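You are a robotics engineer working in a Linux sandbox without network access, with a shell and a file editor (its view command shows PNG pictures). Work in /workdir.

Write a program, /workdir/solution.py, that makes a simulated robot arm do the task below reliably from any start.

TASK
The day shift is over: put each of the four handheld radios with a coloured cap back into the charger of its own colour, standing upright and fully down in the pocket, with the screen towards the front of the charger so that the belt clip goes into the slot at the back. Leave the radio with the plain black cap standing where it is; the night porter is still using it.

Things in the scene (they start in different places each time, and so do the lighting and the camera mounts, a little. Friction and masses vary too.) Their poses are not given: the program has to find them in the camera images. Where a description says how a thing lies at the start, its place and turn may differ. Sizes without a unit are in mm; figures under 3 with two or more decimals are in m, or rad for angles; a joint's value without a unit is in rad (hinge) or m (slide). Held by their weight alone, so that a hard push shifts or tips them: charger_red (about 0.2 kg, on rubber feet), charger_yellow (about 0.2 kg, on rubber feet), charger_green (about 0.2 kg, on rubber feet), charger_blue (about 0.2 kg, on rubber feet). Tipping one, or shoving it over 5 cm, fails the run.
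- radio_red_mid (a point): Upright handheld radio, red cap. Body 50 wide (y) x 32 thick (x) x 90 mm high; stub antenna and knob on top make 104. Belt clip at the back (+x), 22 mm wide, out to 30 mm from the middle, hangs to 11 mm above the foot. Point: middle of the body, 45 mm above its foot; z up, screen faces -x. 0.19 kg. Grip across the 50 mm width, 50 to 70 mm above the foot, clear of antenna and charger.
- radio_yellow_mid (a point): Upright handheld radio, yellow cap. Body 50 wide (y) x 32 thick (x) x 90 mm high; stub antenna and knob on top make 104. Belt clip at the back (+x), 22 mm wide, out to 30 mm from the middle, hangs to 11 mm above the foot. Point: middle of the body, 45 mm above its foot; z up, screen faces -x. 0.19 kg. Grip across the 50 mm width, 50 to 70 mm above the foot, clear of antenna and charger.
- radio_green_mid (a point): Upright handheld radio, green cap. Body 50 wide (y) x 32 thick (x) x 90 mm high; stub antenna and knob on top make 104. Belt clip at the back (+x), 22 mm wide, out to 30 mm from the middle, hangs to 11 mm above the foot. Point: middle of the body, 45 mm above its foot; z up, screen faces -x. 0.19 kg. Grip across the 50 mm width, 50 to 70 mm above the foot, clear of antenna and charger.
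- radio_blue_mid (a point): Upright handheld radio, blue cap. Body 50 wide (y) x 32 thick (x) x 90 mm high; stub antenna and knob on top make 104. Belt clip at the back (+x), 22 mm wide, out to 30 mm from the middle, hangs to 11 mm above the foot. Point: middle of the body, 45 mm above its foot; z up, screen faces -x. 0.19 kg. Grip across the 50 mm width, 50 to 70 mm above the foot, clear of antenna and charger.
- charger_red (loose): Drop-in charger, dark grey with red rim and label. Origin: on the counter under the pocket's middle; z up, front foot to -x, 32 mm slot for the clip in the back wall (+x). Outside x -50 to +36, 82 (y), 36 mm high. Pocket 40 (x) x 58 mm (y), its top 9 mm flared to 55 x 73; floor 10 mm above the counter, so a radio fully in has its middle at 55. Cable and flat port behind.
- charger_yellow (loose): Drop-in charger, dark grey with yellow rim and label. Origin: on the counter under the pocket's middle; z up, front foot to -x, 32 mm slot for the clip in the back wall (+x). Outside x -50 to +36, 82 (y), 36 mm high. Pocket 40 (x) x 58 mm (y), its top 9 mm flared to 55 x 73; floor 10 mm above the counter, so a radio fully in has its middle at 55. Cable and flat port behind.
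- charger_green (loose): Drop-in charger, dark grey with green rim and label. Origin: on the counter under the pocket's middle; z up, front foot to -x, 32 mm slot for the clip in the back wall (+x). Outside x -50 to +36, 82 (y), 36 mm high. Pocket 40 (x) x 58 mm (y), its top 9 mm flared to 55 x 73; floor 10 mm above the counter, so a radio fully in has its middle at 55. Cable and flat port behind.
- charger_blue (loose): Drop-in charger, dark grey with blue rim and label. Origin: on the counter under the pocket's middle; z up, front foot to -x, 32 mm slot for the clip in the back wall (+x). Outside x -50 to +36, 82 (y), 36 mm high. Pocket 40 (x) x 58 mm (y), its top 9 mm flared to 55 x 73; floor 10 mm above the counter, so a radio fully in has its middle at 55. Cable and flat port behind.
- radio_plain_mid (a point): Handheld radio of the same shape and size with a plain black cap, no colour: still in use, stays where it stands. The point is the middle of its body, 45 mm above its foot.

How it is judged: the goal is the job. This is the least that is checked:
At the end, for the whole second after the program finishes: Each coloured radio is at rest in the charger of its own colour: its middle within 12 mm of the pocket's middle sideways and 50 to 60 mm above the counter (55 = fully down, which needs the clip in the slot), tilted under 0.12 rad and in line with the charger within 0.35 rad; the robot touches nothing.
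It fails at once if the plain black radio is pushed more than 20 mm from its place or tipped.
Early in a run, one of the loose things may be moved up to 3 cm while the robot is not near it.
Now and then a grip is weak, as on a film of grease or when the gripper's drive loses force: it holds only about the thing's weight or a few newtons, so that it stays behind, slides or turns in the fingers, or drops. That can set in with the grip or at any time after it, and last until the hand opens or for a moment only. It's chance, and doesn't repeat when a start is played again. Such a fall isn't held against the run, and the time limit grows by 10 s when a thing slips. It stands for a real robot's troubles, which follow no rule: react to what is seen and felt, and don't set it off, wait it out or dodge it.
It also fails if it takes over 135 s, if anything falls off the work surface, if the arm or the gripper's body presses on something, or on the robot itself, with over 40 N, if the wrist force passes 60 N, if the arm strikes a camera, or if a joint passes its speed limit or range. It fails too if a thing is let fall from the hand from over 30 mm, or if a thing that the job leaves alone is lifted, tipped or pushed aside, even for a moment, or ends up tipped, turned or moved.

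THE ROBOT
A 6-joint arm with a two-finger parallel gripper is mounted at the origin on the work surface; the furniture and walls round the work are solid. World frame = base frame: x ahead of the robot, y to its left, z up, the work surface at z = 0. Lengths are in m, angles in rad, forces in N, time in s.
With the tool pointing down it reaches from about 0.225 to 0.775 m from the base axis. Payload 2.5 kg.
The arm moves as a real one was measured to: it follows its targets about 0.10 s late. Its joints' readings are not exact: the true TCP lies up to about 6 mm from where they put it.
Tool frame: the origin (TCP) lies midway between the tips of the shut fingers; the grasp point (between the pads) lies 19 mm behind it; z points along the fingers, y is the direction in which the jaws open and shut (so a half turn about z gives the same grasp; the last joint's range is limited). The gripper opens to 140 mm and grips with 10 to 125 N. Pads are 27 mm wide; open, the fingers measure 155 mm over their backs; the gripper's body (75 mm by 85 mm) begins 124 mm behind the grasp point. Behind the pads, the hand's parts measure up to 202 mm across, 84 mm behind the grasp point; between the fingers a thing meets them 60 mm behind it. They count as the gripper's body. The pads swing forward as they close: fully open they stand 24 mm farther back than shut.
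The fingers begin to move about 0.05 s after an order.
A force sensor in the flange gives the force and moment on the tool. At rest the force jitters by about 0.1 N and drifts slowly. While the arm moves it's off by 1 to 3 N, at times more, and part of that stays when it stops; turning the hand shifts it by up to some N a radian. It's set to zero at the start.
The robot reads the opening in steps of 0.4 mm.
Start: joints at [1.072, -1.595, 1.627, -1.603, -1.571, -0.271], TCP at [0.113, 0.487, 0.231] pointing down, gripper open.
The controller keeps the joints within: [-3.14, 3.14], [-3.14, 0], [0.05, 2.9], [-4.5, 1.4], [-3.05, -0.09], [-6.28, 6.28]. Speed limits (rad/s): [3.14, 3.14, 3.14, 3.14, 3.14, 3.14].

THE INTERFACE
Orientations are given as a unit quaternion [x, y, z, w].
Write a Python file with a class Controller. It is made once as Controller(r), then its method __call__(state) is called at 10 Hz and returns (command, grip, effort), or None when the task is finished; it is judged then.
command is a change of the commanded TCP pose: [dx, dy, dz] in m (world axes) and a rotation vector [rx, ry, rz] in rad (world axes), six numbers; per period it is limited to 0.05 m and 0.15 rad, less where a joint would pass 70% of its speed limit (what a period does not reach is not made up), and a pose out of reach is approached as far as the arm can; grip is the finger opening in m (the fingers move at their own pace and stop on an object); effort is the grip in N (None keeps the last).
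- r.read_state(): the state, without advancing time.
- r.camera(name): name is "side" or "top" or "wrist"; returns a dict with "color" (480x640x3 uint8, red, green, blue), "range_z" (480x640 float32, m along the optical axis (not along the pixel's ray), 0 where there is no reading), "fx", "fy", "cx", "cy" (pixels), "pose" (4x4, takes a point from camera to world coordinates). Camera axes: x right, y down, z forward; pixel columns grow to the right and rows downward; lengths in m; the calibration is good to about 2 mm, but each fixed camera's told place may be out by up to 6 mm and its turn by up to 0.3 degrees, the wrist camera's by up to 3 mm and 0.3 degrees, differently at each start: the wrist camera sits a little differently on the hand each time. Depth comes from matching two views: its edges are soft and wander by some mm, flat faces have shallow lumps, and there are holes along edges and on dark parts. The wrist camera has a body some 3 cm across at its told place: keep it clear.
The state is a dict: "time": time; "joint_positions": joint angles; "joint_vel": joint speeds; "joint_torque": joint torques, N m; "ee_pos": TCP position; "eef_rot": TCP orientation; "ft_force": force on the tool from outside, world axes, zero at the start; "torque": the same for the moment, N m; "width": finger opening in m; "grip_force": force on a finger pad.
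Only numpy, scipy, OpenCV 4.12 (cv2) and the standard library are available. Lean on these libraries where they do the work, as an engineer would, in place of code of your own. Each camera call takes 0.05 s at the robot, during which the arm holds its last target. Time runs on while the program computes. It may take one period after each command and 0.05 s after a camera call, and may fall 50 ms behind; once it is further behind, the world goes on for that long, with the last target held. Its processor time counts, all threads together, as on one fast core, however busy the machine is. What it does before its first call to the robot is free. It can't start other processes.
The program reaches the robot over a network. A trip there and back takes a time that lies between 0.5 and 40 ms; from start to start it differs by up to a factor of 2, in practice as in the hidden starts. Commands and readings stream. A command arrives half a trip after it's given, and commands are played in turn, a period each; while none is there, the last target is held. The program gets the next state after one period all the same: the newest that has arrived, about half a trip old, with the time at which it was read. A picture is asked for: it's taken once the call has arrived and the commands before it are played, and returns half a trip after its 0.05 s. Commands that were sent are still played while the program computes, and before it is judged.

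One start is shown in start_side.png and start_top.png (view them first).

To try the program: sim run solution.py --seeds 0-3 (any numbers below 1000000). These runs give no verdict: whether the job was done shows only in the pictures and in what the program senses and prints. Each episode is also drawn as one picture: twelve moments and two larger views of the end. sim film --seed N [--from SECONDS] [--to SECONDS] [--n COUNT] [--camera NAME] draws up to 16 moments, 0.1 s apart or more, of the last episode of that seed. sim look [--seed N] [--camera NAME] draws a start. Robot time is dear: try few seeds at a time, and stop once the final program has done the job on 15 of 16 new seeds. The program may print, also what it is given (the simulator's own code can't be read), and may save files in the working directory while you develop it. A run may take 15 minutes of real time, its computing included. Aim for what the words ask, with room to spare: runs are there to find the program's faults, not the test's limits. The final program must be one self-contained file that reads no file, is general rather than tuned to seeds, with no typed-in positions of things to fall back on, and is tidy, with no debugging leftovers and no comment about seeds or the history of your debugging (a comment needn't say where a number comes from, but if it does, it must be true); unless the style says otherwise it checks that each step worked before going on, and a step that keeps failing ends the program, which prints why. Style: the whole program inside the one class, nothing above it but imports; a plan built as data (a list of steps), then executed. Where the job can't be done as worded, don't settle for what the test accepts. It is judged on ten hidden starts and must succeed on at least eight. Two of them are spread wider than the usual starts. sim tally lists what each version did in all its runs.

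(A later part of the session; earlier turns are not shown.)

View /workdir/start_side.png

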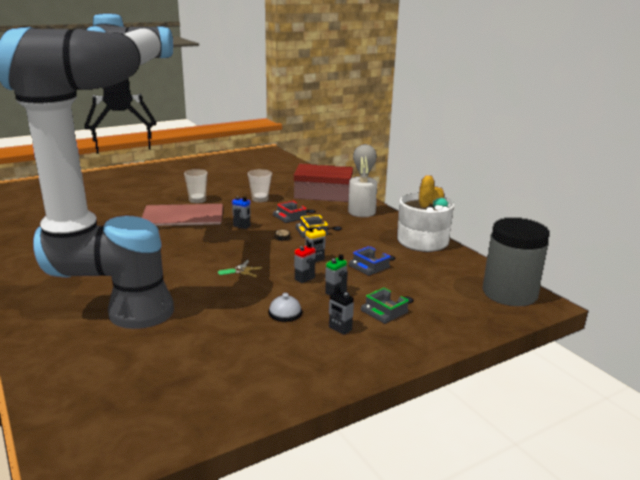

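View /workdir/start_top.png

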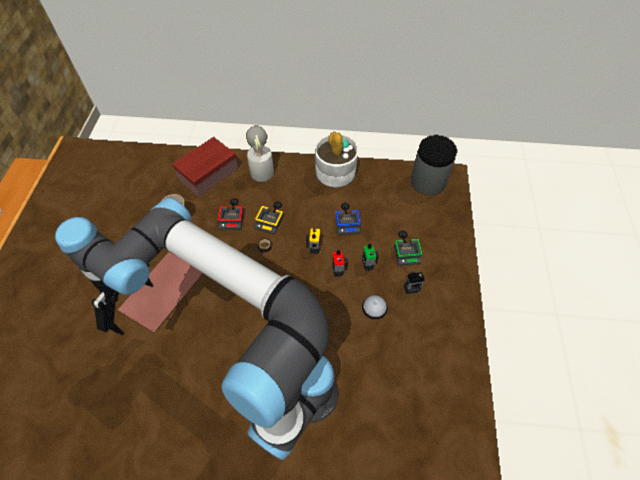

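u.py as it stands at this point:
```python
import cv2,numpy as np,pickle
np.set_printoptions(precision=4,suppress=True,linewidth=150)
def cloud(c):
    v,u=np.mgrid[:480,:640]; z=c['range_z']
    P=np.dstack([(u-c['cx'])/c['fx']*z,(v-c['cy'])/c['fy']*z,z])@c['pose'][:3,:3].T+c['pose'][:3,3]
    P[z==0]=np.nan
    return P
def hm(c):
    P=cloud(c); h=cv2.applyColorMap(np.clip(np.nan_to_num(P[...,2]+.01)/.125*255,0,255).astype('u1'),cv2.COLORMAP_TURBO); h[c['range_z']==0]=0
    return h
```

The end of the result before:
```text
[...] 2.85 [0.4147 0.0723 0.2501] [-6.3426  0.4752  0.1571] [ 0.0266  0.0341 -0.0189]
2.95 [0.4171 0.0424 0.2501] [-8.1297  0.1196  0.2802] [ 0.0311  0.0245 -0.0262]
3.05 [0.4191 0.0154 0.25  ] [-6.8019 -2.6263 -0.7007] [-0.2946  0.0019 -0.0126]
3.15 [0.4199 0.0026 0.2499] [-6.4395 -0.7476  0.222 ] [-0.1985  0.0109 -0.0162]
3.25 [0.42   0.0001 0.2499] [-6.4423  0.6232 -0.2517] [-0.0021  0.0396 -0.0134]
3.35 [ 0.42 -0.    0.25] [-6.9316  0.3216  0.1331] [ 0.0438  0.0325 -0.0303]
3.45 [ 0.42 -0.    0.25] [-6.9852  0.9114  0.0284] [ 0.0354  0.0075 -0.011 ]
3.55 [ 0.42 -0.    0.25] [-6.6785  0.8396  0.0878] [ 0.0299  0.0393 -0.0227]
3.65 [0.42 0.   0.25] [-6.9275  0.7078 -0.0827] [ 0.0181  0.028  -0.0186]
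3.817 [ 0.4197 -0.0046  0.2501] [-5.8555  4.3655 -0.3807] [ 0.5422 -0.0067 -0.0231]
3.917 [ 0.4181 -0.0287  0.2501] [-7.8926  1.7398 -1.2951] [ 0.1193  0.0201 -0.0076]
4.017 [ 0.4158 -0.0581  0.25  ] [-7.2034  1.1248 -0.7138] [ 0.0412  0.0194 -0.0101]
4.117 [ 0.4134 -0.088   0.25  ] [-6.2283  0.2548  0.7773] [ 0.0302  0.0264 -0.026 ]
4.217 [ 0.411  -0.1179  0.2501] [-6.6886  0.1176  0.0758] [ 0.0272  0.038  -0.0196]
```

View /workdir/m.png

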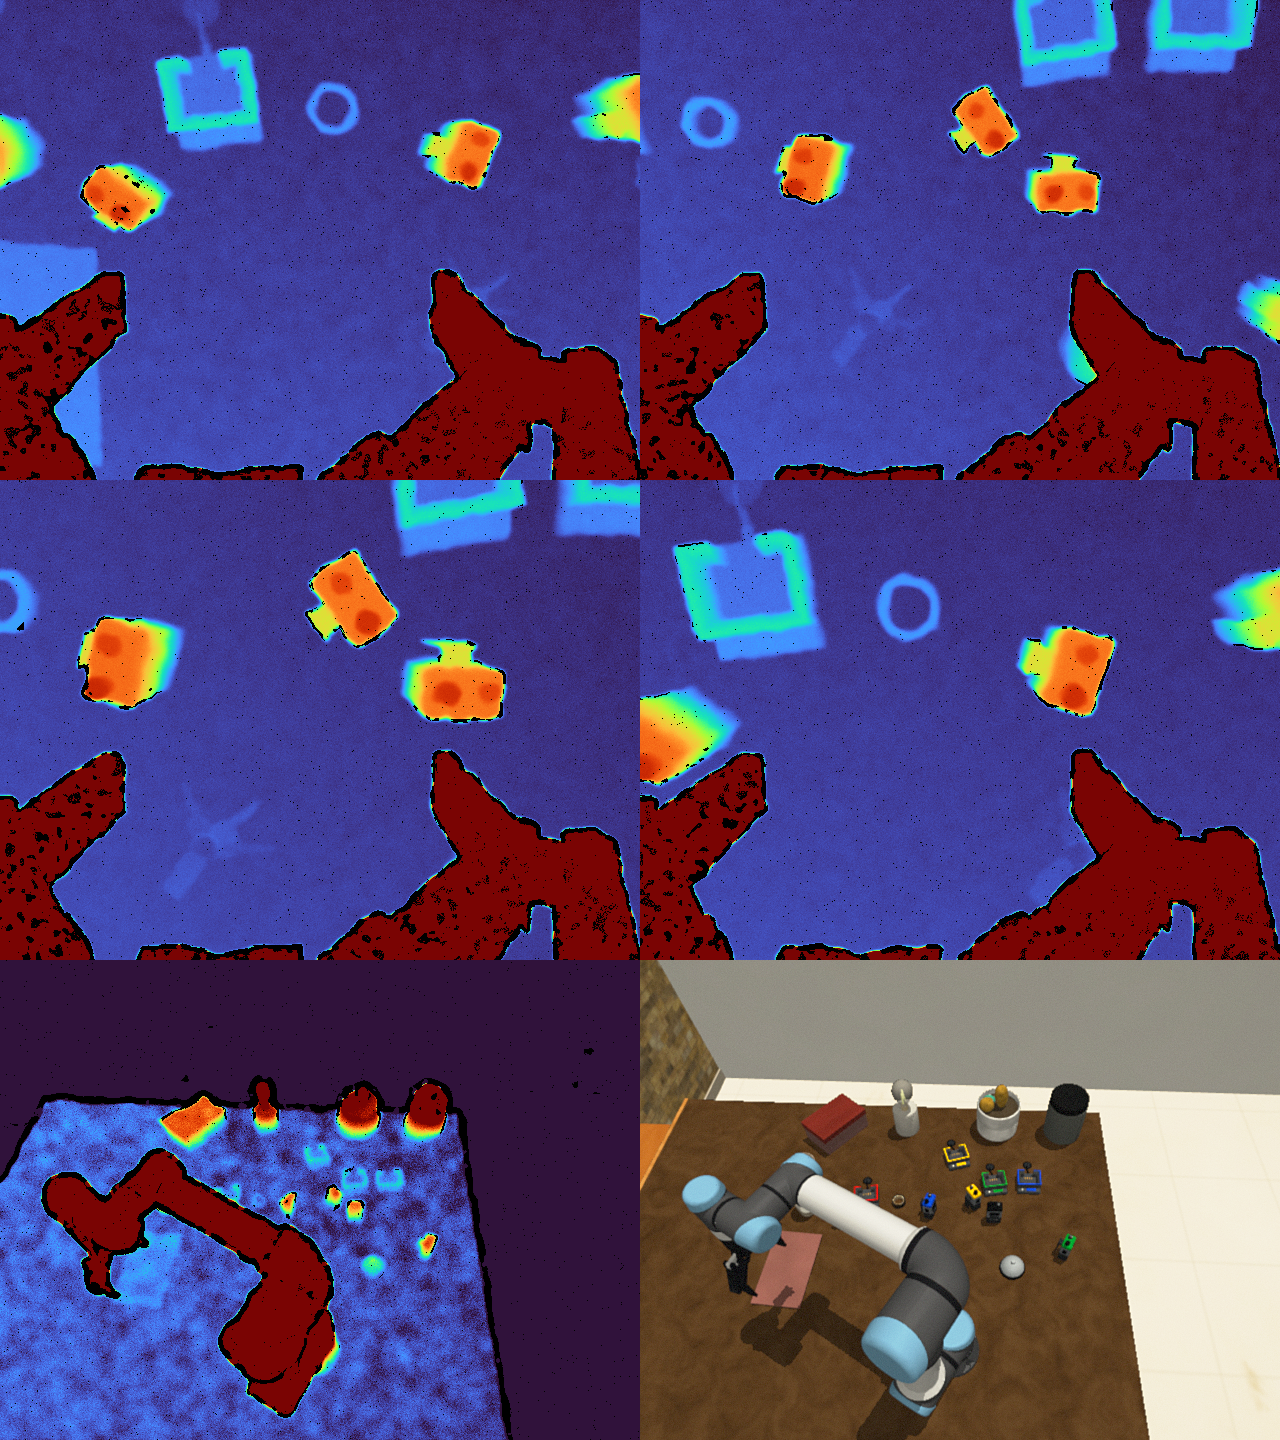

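```bash
cd /workdir; cat > g1.py <<'E'
from u import *
from scipy.spatial.transform import Rotation as R
D=pickle.load(open('d/ex1.pk','rb'))
def fk(q):
    d=[.1625,0,0,.1333,.0997,.0996];a=[0,-.425,-.3922,0,0,0];al=[np.pi/2,0,0,np.pi/2,-np.pi/2,0]
    T=np.diag([-1.,-1,1,1])
    for i in range(6):
        c,s,ca,sa=np.cos(q[i]),np.sin(q[i]),np.cos(al[i]),np.sin(al[i])
        T=T@np.array([[c,-s*ca,s*sa,a[i]*c],[s,c*ca,-c*sa,a[i]*s],[0,sa,ca,d[i]],[0,0,0,1]])
    return T
for s in [D['log'][0],D['s0'],D['s4']]:
    T=np.eye(4);T[:3,:3]=R.from_quat(s['eef_rot']).as_matrix();T[:3,3]=s['ee_pos']
    print(np.linalg.inv(fk(s['joint_positions']))@T)
def plot(P,C,ctr,yaw,S=3500):
    Q=(P-np.r_[ctr,0])@R.from_euler('z',yaw).as_matrix()
    m=(abs(Q[:,0])<.06)&(abs(Q[:,1])<.048)&(Q[:,2]<.115); Q=Q[m];C=C[m]; out=[]
    for a,b,c,sg,ob in ((0,1,2,1,.06),(0,2,1,1,.01),(1,2,0,1,.01)):
        im=np.full((420,420,3),200,'u1')
        for g in range(0,420,35): im[g]=170;im[:,g]=170
        o=np.argsort(sg*Q[:,c]); u=((Q[o,a]+.06)*S).astype(int); v=(420-(Q[o,b]+ob)*S).astype(int)
        for uu,vv,cc in zip(u,v,C[o]): cv2.circle(im,(int(uu),int(vv)),1,[int(x) for x in cc[::-1]],-1)
        out.append(im)
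    return np.hstack(out)
rows=[]
for k,lo,hi,zl,zh,fl in (('w4',100,120,.08,.095,0),('w5',100,120,.08,.095,0),('w5',-1,5,.027,.04,0)):
    P=cloud(D[k]).reshape(-1,3);P[:,2]+=.0027;C=D[k]['color'].reshape(-1,3);H=cv2.cvtColor(D[k]['color'],cv2.COLOR_RGB2HSV).reshape(-1,3)
    m=(H[:,0]>lo)&(H[:,0]<hi)&(H[:,1]>150)&(P[:,2]>zl)&(P[:,2]<zh)
    (x,y),(w,h),a=cv2.minAreaRect(P[m,:2].astype('f4'))
    if w>h:a-=90
    print(x,y,w,h,a,np.median(P[m,2]))
    rows.append(plot(P,C,(x,y),np.radians(a)))
cv2.imwrite('m.png',np.vstack(rows))
P=cloud(D['top']).reshape(-1,3); 
for y in np.arange(-.5,.6,.05):
    m=(abs(P[:,1]-y)<.025)&(P[:,0]>.62)&(P[:,2]>.06)&(P[:,0]<1.1)
    if m.any(): print(round(y,2),P[m,0].min(),P[m,2].max())
E
python3 g1.py
```

View /workdir/m.png

```text
[[ 0.      1.      0.     -0.0006]
 [-1.      0.      0.     -0.0003]
 [ 0.     -0.      1.      0.2438]
 [ 0.      0.      0.      1.    ]]
[[ 0.      1.     -0.     -0.0007]
 [-1.      0.     -0.      0.0001]
 [-0.      0.      1.      0.2438]
 [ 0.      0.      0.      1.    ]]
[[ 0.      1.      0.     -0.0006]
 [-1.      0.     -0.     -0.0003]
 [-0.     -0.      1.      0.2437]
 [ 0.      0.      0.      1.    ]]
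0.45660635828971863 0.11312095820903778 0.03534981980919838 0.04998229816555977 74.54906463623047 0.08957149932731988
0.44053107500076294 0.2328489124774933 0.05386820062994957 0.2901492118835449 8.547990798950195 0.0882879228329372
0.44429779052734375 0.35179904103279114 0.0998748317360878 0.20468617975711823 81.18294525146484 0.03476863079569072
-0.45 0.8254084922202576 0.16419215278067556
-0.4 0.7773154798578692 0.1928529406735875
-0.35 0.7754125196344996 0.1940427424268787
-0.3 0.7878210565127033 0.1910428828151043
-0.2 0.8067313128484463 0.11096183820342342
-0.15 0.7818613215980947 0.21009319595929488
-0.1 0.7793906856520803 0.212587718119003
-0.05 0.7941592960686856 0.1630608849949131
0.2 0.8002061287363889 0.23282670694355256
0.25 0.7980034591705072 0.23439282816050766
0.3 0.8355593031638637 0.09434896075574639
0.4 0.8168929543597099 0.09788841406711346
0.45 0.7456092033685424 0.10120283269894292
0.5 0.6948800015966103 0.10295557094706687
0.55 0.622586587009316 0.10247055121849113
```

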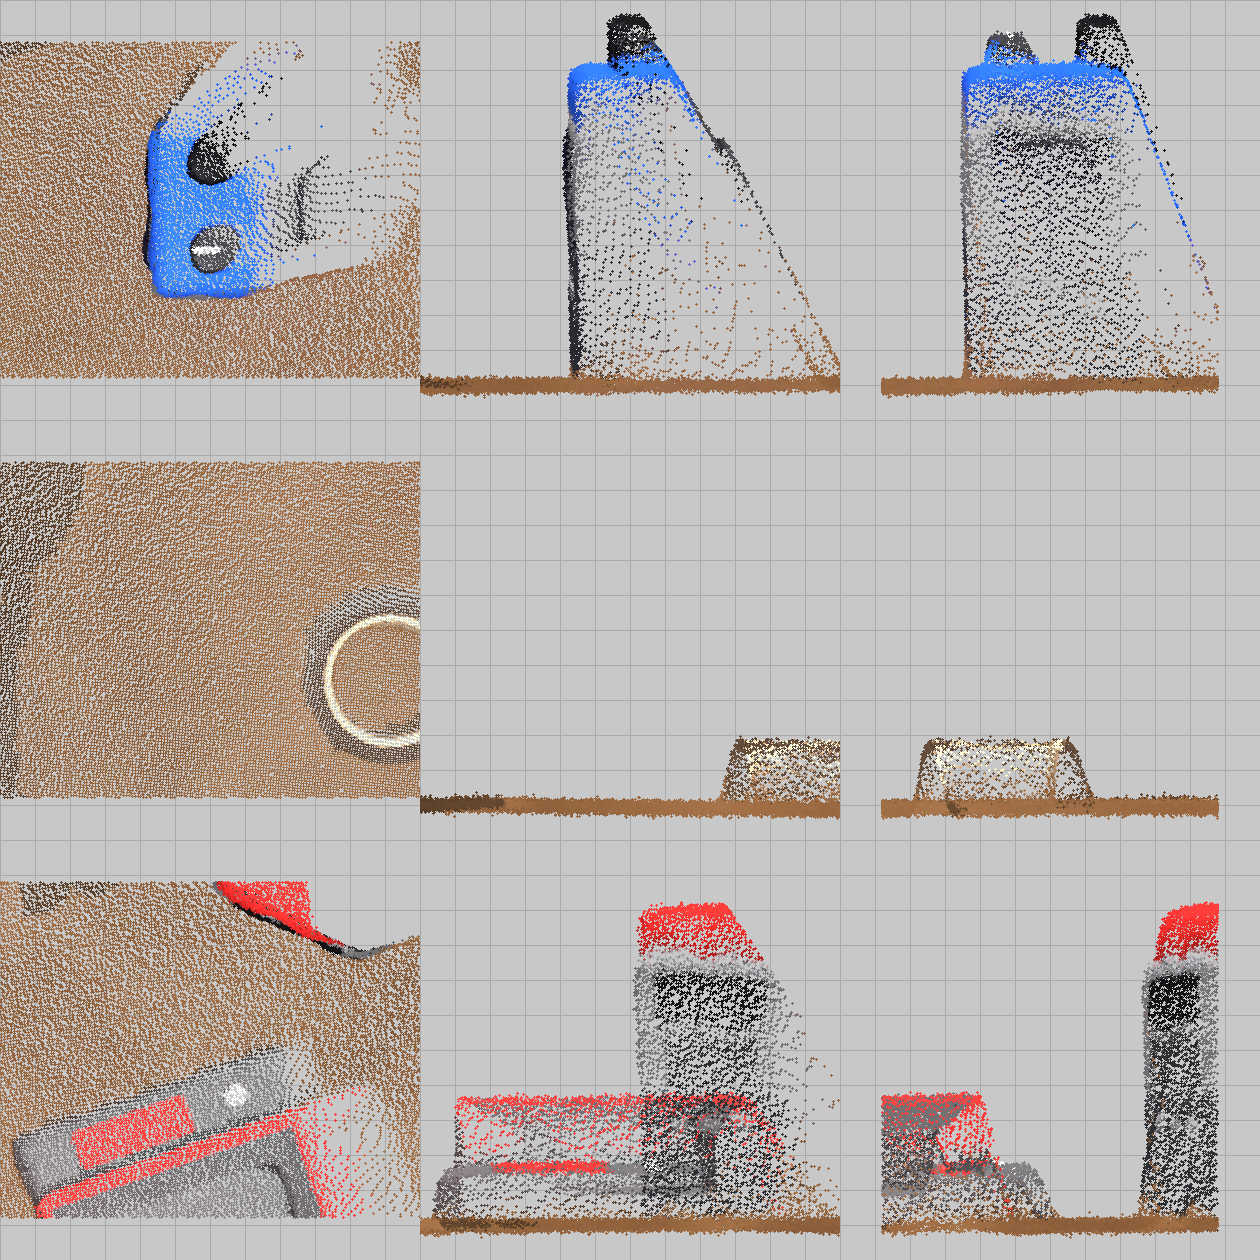

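```bash
cd /workdir; cat > g2.py <<'E'
exec(open('g1.py').read().split('rows=[]')[0].replace('print(np.linalg.inv','(np.linalg.inv'))
c=D['w5'];P=cloud(c);P[...,2]+=.0027
H=cv2.cvtColor(c['color'],cv2.COLOR_RGB2HSV)
m=((H[...,0]<5)|(H[...,0]>170))&(H[...,1]>150); 
n,lab,st,ce=cv2.connectedComponentsWithStats(m.astype('u1')); print(st)
o=c['pose'][:3,3]+[0,0,.0027]
def onz(m,z):
    d=P[m]-o; d=d[np.isfinite(d[:,0])]; return o+d*((z-o[2])/d[:,2:])
Q=onz(lab==1,.036); (x,y),(w,h),a=cv2.minAreaRect(Q[:,:2].astype('f4'));print(x,y,w,h,a)
if a>45:a-=90
rows=[plot(P.reshape(-1,3),c['color'].reshape(-1,3),(x,y),np.radians(a))]
ok=np.isfinite(P[...,0]); r=[]
for z in (.036,.016,.010): r.append(plot(onz(ok,z),c['color'][ok],(x,y),np.radians(a))[:,:420])
rows.append(np.hstack(r))
cv2.imwrite('m.png',np.vstack(rows))
for k in ('w0','w1','w2','w4','w5'):
    c=D[k];P=cloud(c);H=cv2.cvtColor(c['color'],cv2.COLOR_RGB2HSV)
    t=abs(P[...,2])<.006; print(k,'table',np.percentile(H[t],[1,50,99],axis=0).T.tolist())
    for nm,lo,hi in (('r',-10,6),('y',19,36),('g',50,85),('b',100,125)):
        h=H[...,0].astype(int);h[h>160]-=180
        m=(h>=lo)&(h<=hi)&(H[...,1]>110)&(H[...,2]>50)&(P[...,2]>.02)
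        if m.sum()>100: print('  ',nm,m.sum(),np.percentile(np.dstack([h,H[...,1:]])[m],[5,50,95],axis=0).T.tolist())
E
python3 g2.py
```

View /workdir/m.png

```text
[[     0      0    640    480 302136]
 [    34     52    136    110   2470]
 [   113    152     46     21    660]
 [     0    231     51     74   1933]
 [    69    266      1      1      1]]
0.5028619766235352 0.33997711539268494 0.06439485400915146 0.08286414295434952 10.151721000671387
w0 table [[6.0, 13.0, 26.0], [48.0, 143.0, 153.0], [84.0, 152.0, 170.0]]
   r 3388 [[0.0, 1.0, 1.0], [161.0, 191.0, 213.0], [185.0, 255.0, 255.0]]
   y 527 [[21.0, 22.0, 30.0], [137.6, 198.0, 208.7], [188.0, 232.0, 255.0]]
   b 1972 [[107.0, 110.0, 116.0], [159.0, 178.0, 191.0], [161.0, 255.0, 255.0]]
w1 table [[11.0, 14.0, 135.0], [9.0, 144.0, 156.0], [82.0, 148.0, 181.0]]
   y 2015 [[20.0, 30.0, 30.0], [146.0, 158.0, 196.0], [204.7, 255.0, 255.0]]
   g 1018 [[60.0, 65.0, 66.0], [129.85, 159.0, 170.0], [155.0, 244.0, 250.0]]
   b 2932 [[108.0, 109.0, 115.0], [161.0, 193.0, 208.0], [167.0, 255.0, 255.0]]
w2 table [[10.0, 14.0, 18.0], [112.0, 151.0, 173.0], [48.0, 93.0, 107.0]]
   y 2277 [[21.0, 25.0, 26.0], [194.0, 203.0, 216.0], [129.0, 250.0, 255.0]]
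   g 2289 [[62.0, 65.0, 66.0], [149.0, 185.0, 194.0], [76.0, 155.0, 167.0]]
   b 686 [[112.0, 113.0, 115.0], [148.0, 202.0, 209.75], [118.0, 211.0, 229.0]]
w4 table [[12.0, 14.0, 64.0], [26.0, 144.0, 159.0], [82.0, 148.0, 192.0]]
   y 3939 [[19.0, 30.0, 30.0], [146.0, 159.0, 196.0], [142.0, 255.0, 255.0]]
   g 1276 [[62.0, 65.0, 67.0], [132.0, 163.0, 175.0], [154.0, 242.0, 248.0]]
   b 4100 [[108.0, 109.0, 114.0], [168.0, 201.0, 214.0], [161.0, 255.0, 255.0]]
w5 table [[5.0, 13.0, 135.0], [30.0, 143.0, 154.0], [82.0, 150.0, 172.0]]
   r 4382 [[0.0, 0.0, 1.0], [168.0, 196.0, 215.0], [182.0, 255.0, 255.0]]
   b 3540 [[107.0, 110.0, 123.0], [120.0, 178.0, 192.0], [95.0, 255.0, 255.0]]
```

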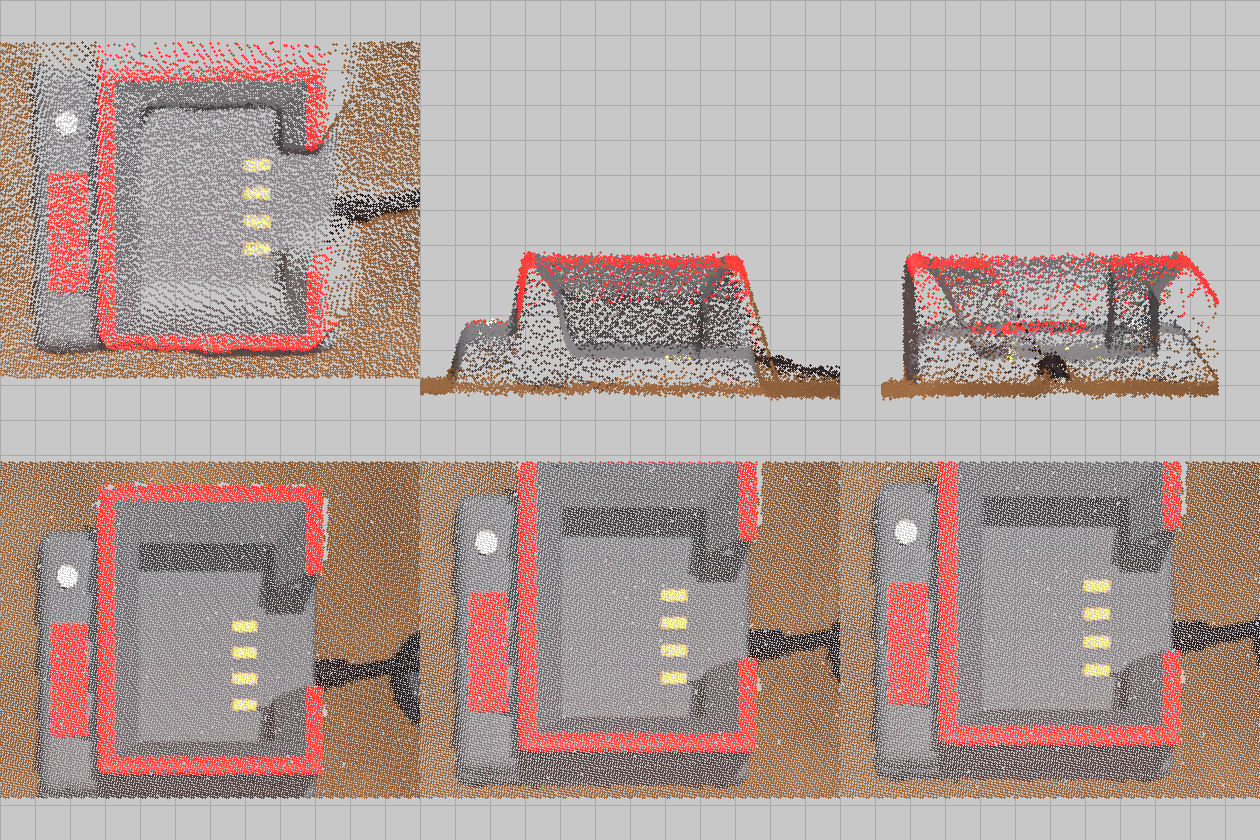

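```bash
cd /workdir; cat > ex2.py <<'E'
import numpy as np, pickle
from scipy.spatial.transform import Rotation as R
def down(y,p=0): return R.from_euler('z',y)*R.from_euler('y',p)*R.from_euler('x',np.pi)
class Controller:
    def __init__(s,r):
        s.r=r; s.g=s.run(); s.log=[]; s.w=.14; s.D={}
    def __call__(s,st):
        s.st=st; s.log.append(st)
        return next(s.g,None)
    def move(s,p,rot,v=0.03,wait=5):
        p=np.array(p)
        while True:
            d=p-s.p; w=(rot*s.R.inv()).as_rotvec()
            n=max(np.linalg.norm(d)/v,np.linalg.norm(w)/0.12,1)
            s.p=s.p+d/n; s.R=R.from_rotvec(w/n)*s.R
            yield np.r_[d/n,w/n],s.w,30
            if n==1:break
        for i in range(wait): yield np.zeros(6),s.w,30
    def grip(s,w):
        s.w=w
        for i in range(10):
            yield np.zeros(6),s.w,30
            if w==0: print(round(s.st['time'],2),s.st['width'],s.st['grip_force'],s.st['ft_force'])
    def snap(s,n):
        s.D[n]=s.r.camera('wrist'); s.D[n]['st']=s.st; s.D['log']=s.log
        print(n,s.st['time'],s.st['width'],s.st['grip_force'],s.st['ft_force'],s.st['torque'])
        pickle.dump(s.D,open('d/ex2.pk','wb'))
    def run(s):
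        s.p=np.array(s.st['ee_pos']); s.R=R.from_quat(s.st['eef_rot'])
        np.set_printoptions(precision=3,suppress=True)
        y=np.radians(74.5); x=np.array([np.cos(y),np.sin(y),0]); b=np.array([.4560,.1125,0]); Z=np.array([0,0,1.])
        s.w=.09
        yield from s.move(b-.07*x+.15*Z,down(y)); s.snap('a')
        yield from s.grip(.07)
        yield from s.move(b+.125*Z,down(y)); s.snap('b')
        yield from s.move(b+.04*Z,down(y)); s.snap('c')
        yield from s.grip(0); s.snap('d')
        yield from s.move(b+.10*Z,down(y)); s.snap('e')
        y=np.radians(10.15); x=np.array([np.cos(y),np.sin(y),0]); c=np.array([.5029,.3400,0])
        yield from s.move(c-.07*x+.16*Z,down(y)); s.snap('f')
        yield from s.move(c+.10*Z,down(y)); s.snap('g')
        yield from s.move(c+.056*Z,down(y),.01)
        f0=s.st['ft_force']
        for i in range(20):
            yield from s.move(s.p-.0007*Z,down(y),wait=0); print(s.p[2],s.st['ee_pos'],s.st['ft_force']-f0)
            if (s.st['ft_force']-f0)[2]>5:break
        for i in range(4):
            yield from s.move(s.p,down(y),wait=0); print(s.p[2],s.st['ee_pos'],s.st['ft_force']-f0)
        s.snap('h')
        yield from s.grip(.07)
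        yield from s.move(c+.13*Z,down(y)); s.snap('i')
        yield from s.move(c+.05*Z,down(y))
        yield from s.grip(0)
        yield from s.move(c+.16*Z,down(y))
        yield from s.move(b+.16*Z,down(0))
        yield from s.move(b+.045*Z,down(0,-.6))
        yield from s.grip(.09)
        yield from s.move(b+.16*Z,down(0,-.6))
        yield from s.move(b+[-.08,0,.16],down(0)); s.snap('j')
        yield from s.move(b+[-.03,0.05,.2],down(-1)); s.snap('k')
E
sim run ex2.py --seeds 1; python3 -c "
from u import *
D=pickle.load(open('d/ex2.pk','rb'))
im=[D[k]['color'][...,::-1] for k in 'abefgijk' if k in D]+[hm(D['e'])]
im+=[im[0]*0]*9
cv2.imwrite('m.png',np.vstack([np.hstack(im[i:i+3]) for i in (0,3,6)]))
"
```

View /workdir/m.png

```text
seed 1: ran (24.82 s)
  peaks (forces smoothed over 0.04 s; joint_speed as a share of its limit): {'wrist_N': 17.33, 'joint_speed': 0.7}
  printed:
    a 2.3917 0.089964 0.0 [-0.509  0.252 -0.214] [0.012 0.009 0.013]
    b 4.2583 0.06993 0.0 [-0.277 -0.336  0.133] [ 0.021  0.004 -0.005]
    c 5.125 0.06993 0.0 [-0.005 -0.095  0.828] [ 0.035 -0.008  0.004]
    5.29 0.06388200000000001 0.0 [-0.203 -0.012  0.653]
    5.39 0.049518000000000006 30.591793656349182 [-0.282 -0.141  3.181]
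    5.49 0.049518000000000006 30.662646889686584 [0.245 0.056 4.12 ]
    5.59 0.049518000000000006 30.663405060768127 [0.141 0.116 4.215]
    5.69 0.049518000000000006 30.663374662399292 [ 0.026 -0.068  4.323]
    5.79 0.049518000000000006 30.662629008293152 [-0.025 -0.026  4.158]
    5.89 0.049518000000000006 30.663015246391296 [-0.075  0.109  4.175]
    5.99 0.049518000000000006 30.66307783126831 [-0.228  0.101  4.215]
    6.09 0.049518000000000006 30.66275417804718 [0.012 0.144 4.181]
    6.19 0.049518000000000006 30.66268801689148 [0.117 0.019 4.175]
    d 6.1917 0.049518000000000006 30.66268801689148 [0.117 0.019 4.175] [0.082 0.03  0.001]
    e 7.0583 0.049518000000000006 30.309950709342957 [ 0.059  0.325 -2.338] [0.031 0.009 0.008]
    f 8.625 0.049518000000000006 30.176396369934082 [-6.043 -1.106 -2.049] [ 0.002  0.044 -0.038]
    g 9.5917 0.049518000000000006 30.202592611312866 [-6.561 -0.12  -1.858] [ 0.007  0.043 -0.023]
    0.0553 [0.503 0.34  0.056] [-0.349 -0.248 -0.19 ]
    0.0546 [0.503 0.34  0.055] [0.162 0.076 0.059]
    0.0539 [0.503 0.34  0.054] [0.211 0.114 0.083]
    0.053200000000000004 [0.503 0.34  0.054] [-0.019  0.008 -0.171]
    0.052500000000000005 [0.503 0.34  0.053] [ 0.205 -0.133 -0.552]
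    0.051800000000000006 [0.503 0.34  0.052] [ 0.173 -0.227 -0.121]
    0.051100000000000007 [0.503 0.34  0.052] [ 0.265 -0.192 -0.111]
    0.05040000000000001 [0.503 0.34  0.051] [ 0.136 -0.306 -0.048]
    0.04970000000000001 [0.503 0.34  0.05 ] [-1.668 -0.943  7.396]
    0.04970000000000001 [0.503 0.34  0.05 ] [-2.603 -1.612 11.911]
    0.04970000000000001 [0.503 0.34  0.05 ] [-2.619 -1.489 11.67 ]
    0.04970000000000001 [0.503 0.34  0.05 ] [-2.726 -1.525 11.594]
    0.04970000000000001 [0.503 0.34  0.05 ] [-2.8   -1.583 11.667]
    h 11.9583 0.049518000000000006 32.92998254299164 [-8.651 -2.131 10.394] [-0.87   1.091 -0.041]
    i 13.8167 0.06993 0.0 [-5.943  0.042 -0.576] [ 0.008  0.035 -0.02 ]
    14.78 0.06388200000000001 0.0 [-6.394 -0.284  0.281]
    14.88 0.049518000000000006 30.176401734352112 [-5.907  0.096  1.792]
    14.98 0.049518000000000006 30.094070434570312 [-6.297  0.179  1.586]
    15.08 0.049518000000000006 30.094483494758606 [-6.376 -0.158  1.619]
    15.18 0.049518000000000006 30.094594359397888 [-6.366 -0.076  1.505]
    15.28 0.049518000000000006 30.0945246219635 [-6.427 -0.228  1.418]
    15.38 0.049518000000000006 30.09476065635681 [-6.243 -0.101  1.631]
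    15.48 0.049518000000000006 30.094707012176514 [-6.342 -0.095  1.52 ]
    15.58 0.049518000000000006 30.094065070152283 [-6.505 -0.365  1.567]
    15.68 0.049518000000000006 30.094585418701172 [-6.407  0.044  1.552]
    j 21.9833 0.089964 0.0 [-6.264  0.519  0.317] [ 0.014 -0.104 -0.023]
    k 23.4417 0.089964 0.0 [-9.072  4.862 -0.062] [-0.072 -0.02  -0.116]
seed 1 drawn, picture: /workdir/pics/film_2_1.png
1 run
```

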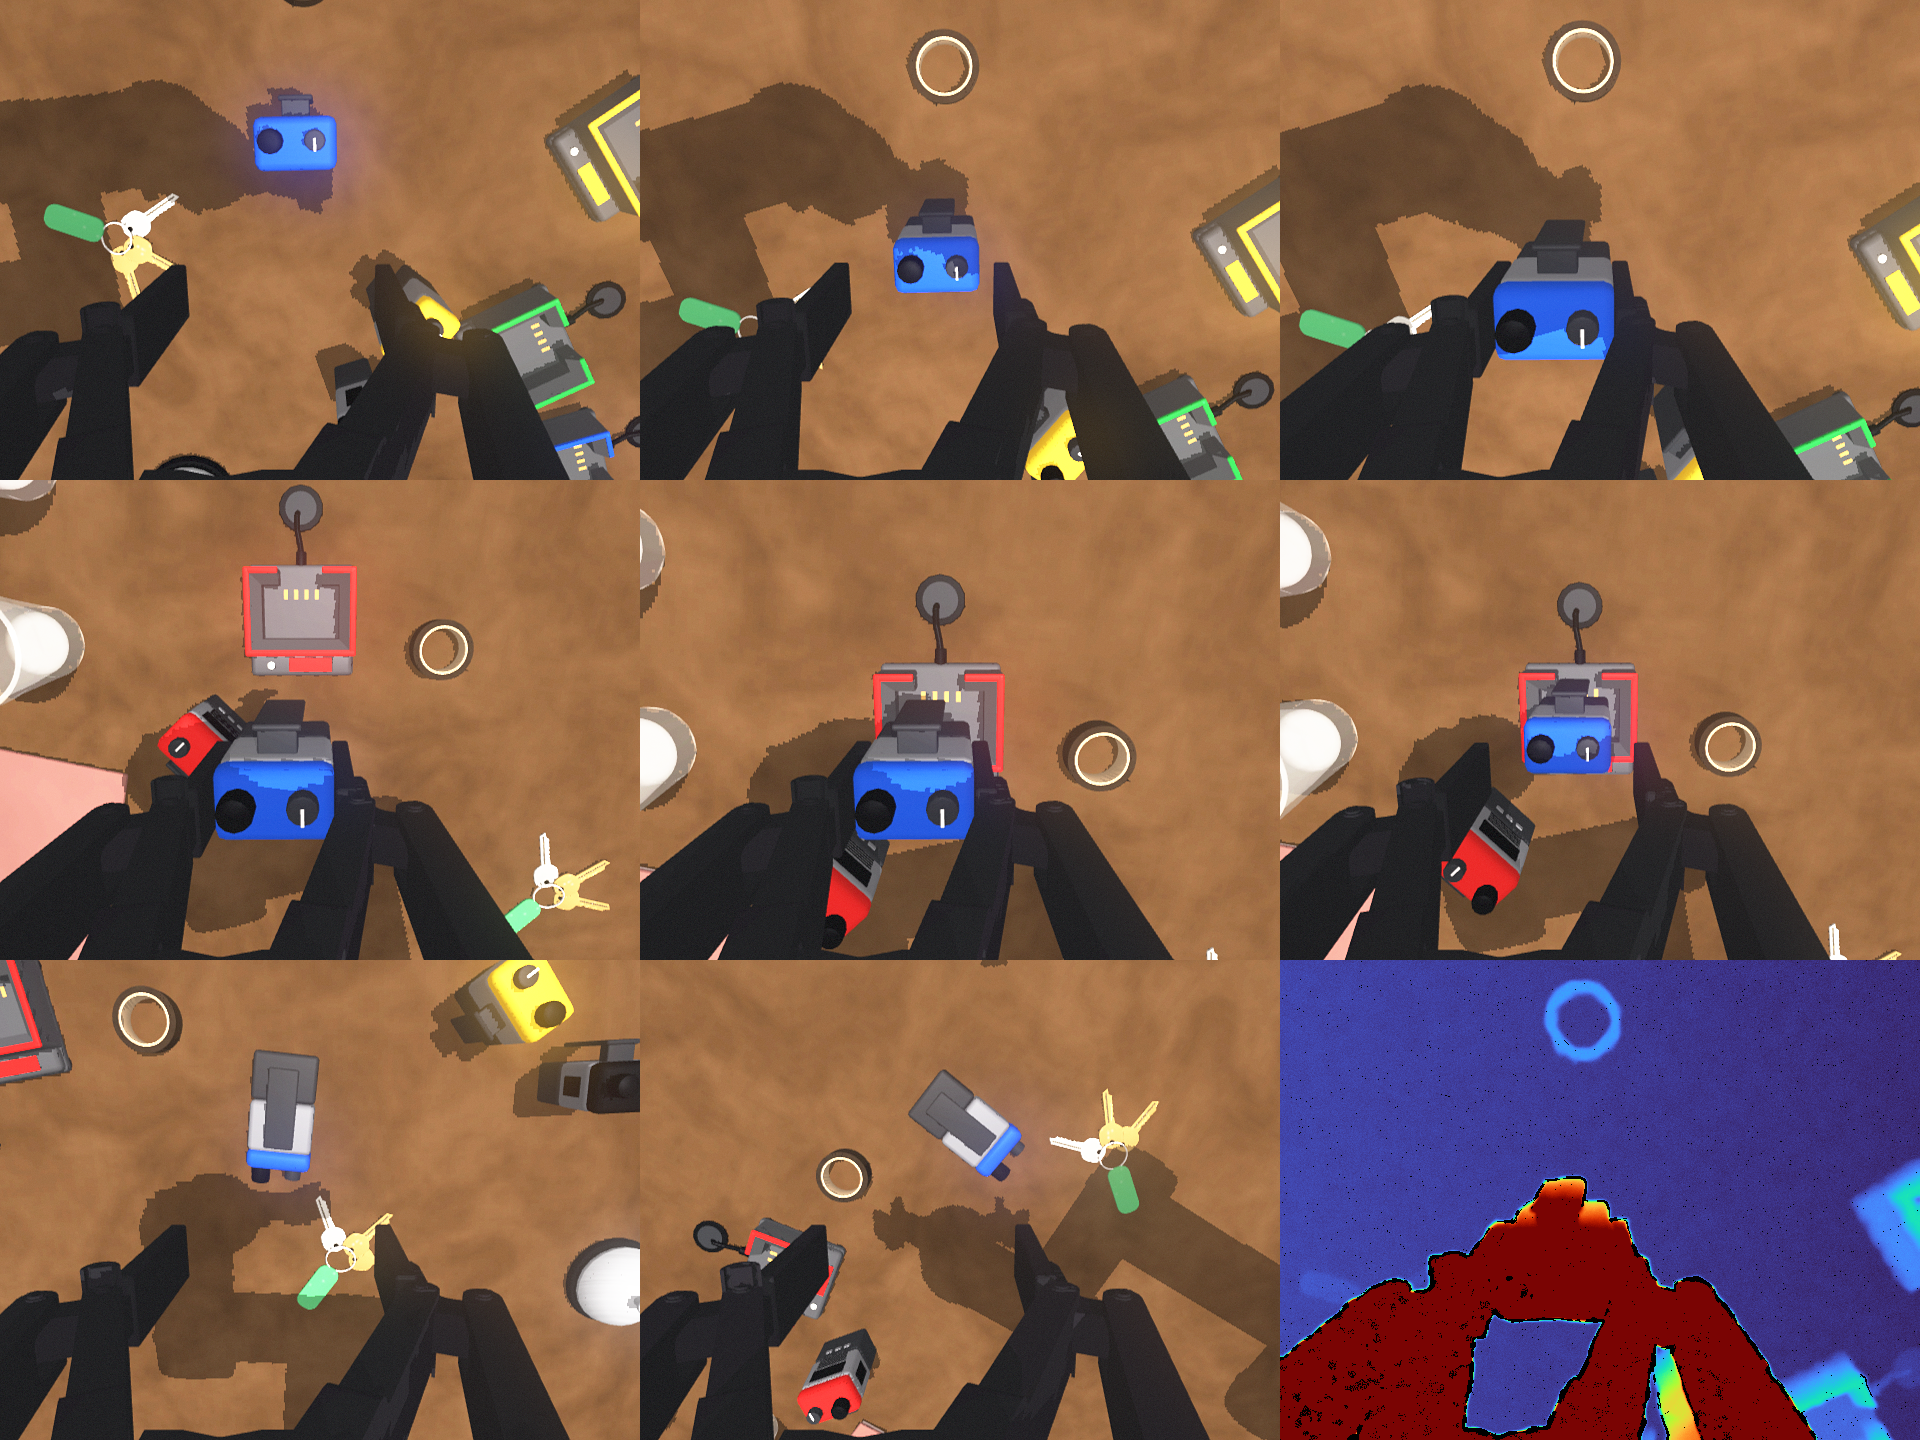

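```bash
cd /workdir; cat > g3.py <<'E'
from u import *
from scipy.spatial.transform import Rotation as R
D=pickle.load(open('d/ex2.pk','rb'))
rows=[]
for k in 'abe':
    c=D[k];P=cloud(c);z=c['range_z'];g=cv2.dilate(z,np.ones((5,5)))-cv2.erode(np.where(z>0,z,9).astype('f4'),np.ones((5,5)))
    m=(g<.012)&(z>0)&(z<.27);st=c['st'];Q=(P[m]-st['ee_pos'])@R.from_quat(st['eef_rot']).as_matrix();C=c['color'][m]
    out=[]
    for a in (1,0):
        im=np.full((600,600,3),230,'u1')
        for g in range(0,600,30): im[g]=190;im[:,g]=190
        im[:,300]=100;im[480]=100
        u=(Q[:,a]*3000+300).astype(int);v=(Q[:,2]*3000+480).astype(int);ok=(u>=0)&(u<600)&(v>=0)&(v<600)
        im[v[ok],u[ok]]=C[ok,::-1];out.append(im)
    rows.append(np.vstack(out))
cv2.imwrite('m.png',np.hstack(rows))
E
python3 g3.py
```

View /workdir/m.png

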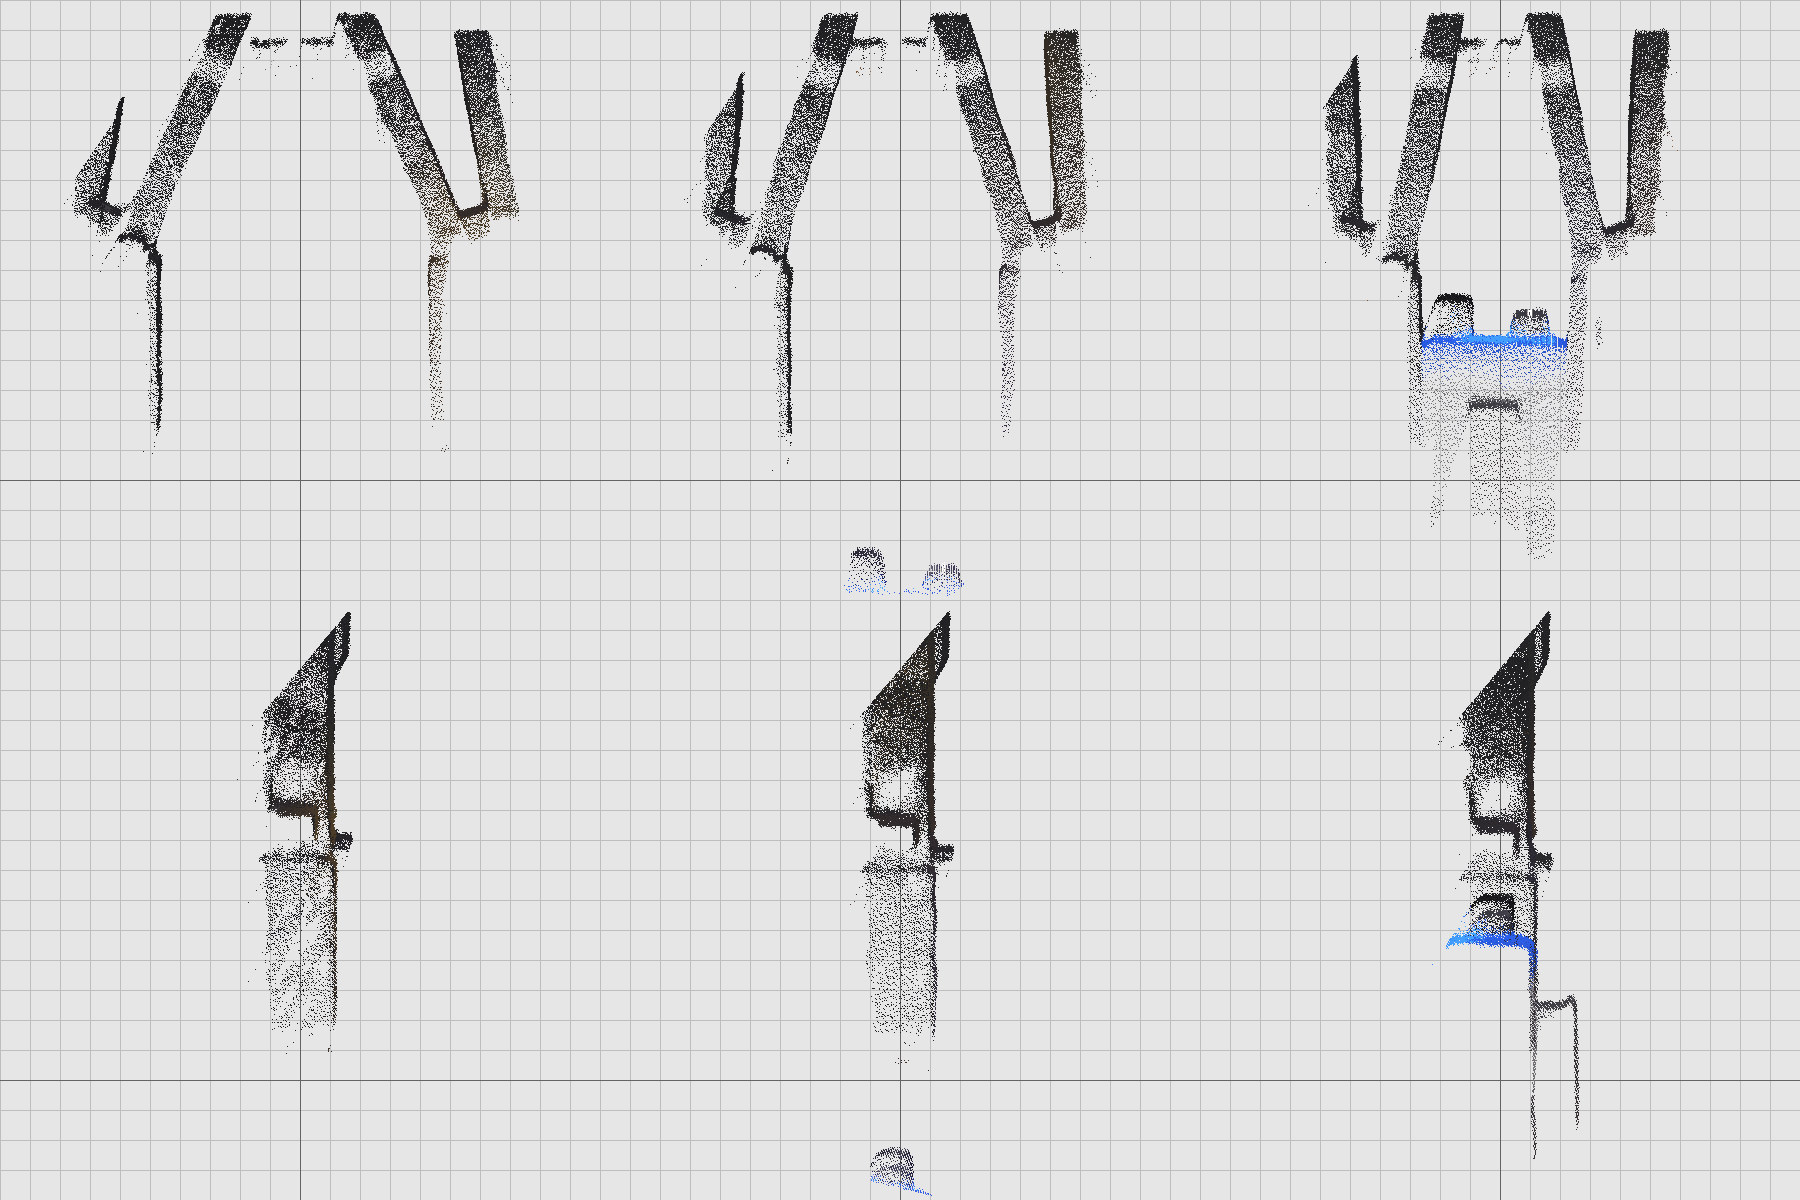

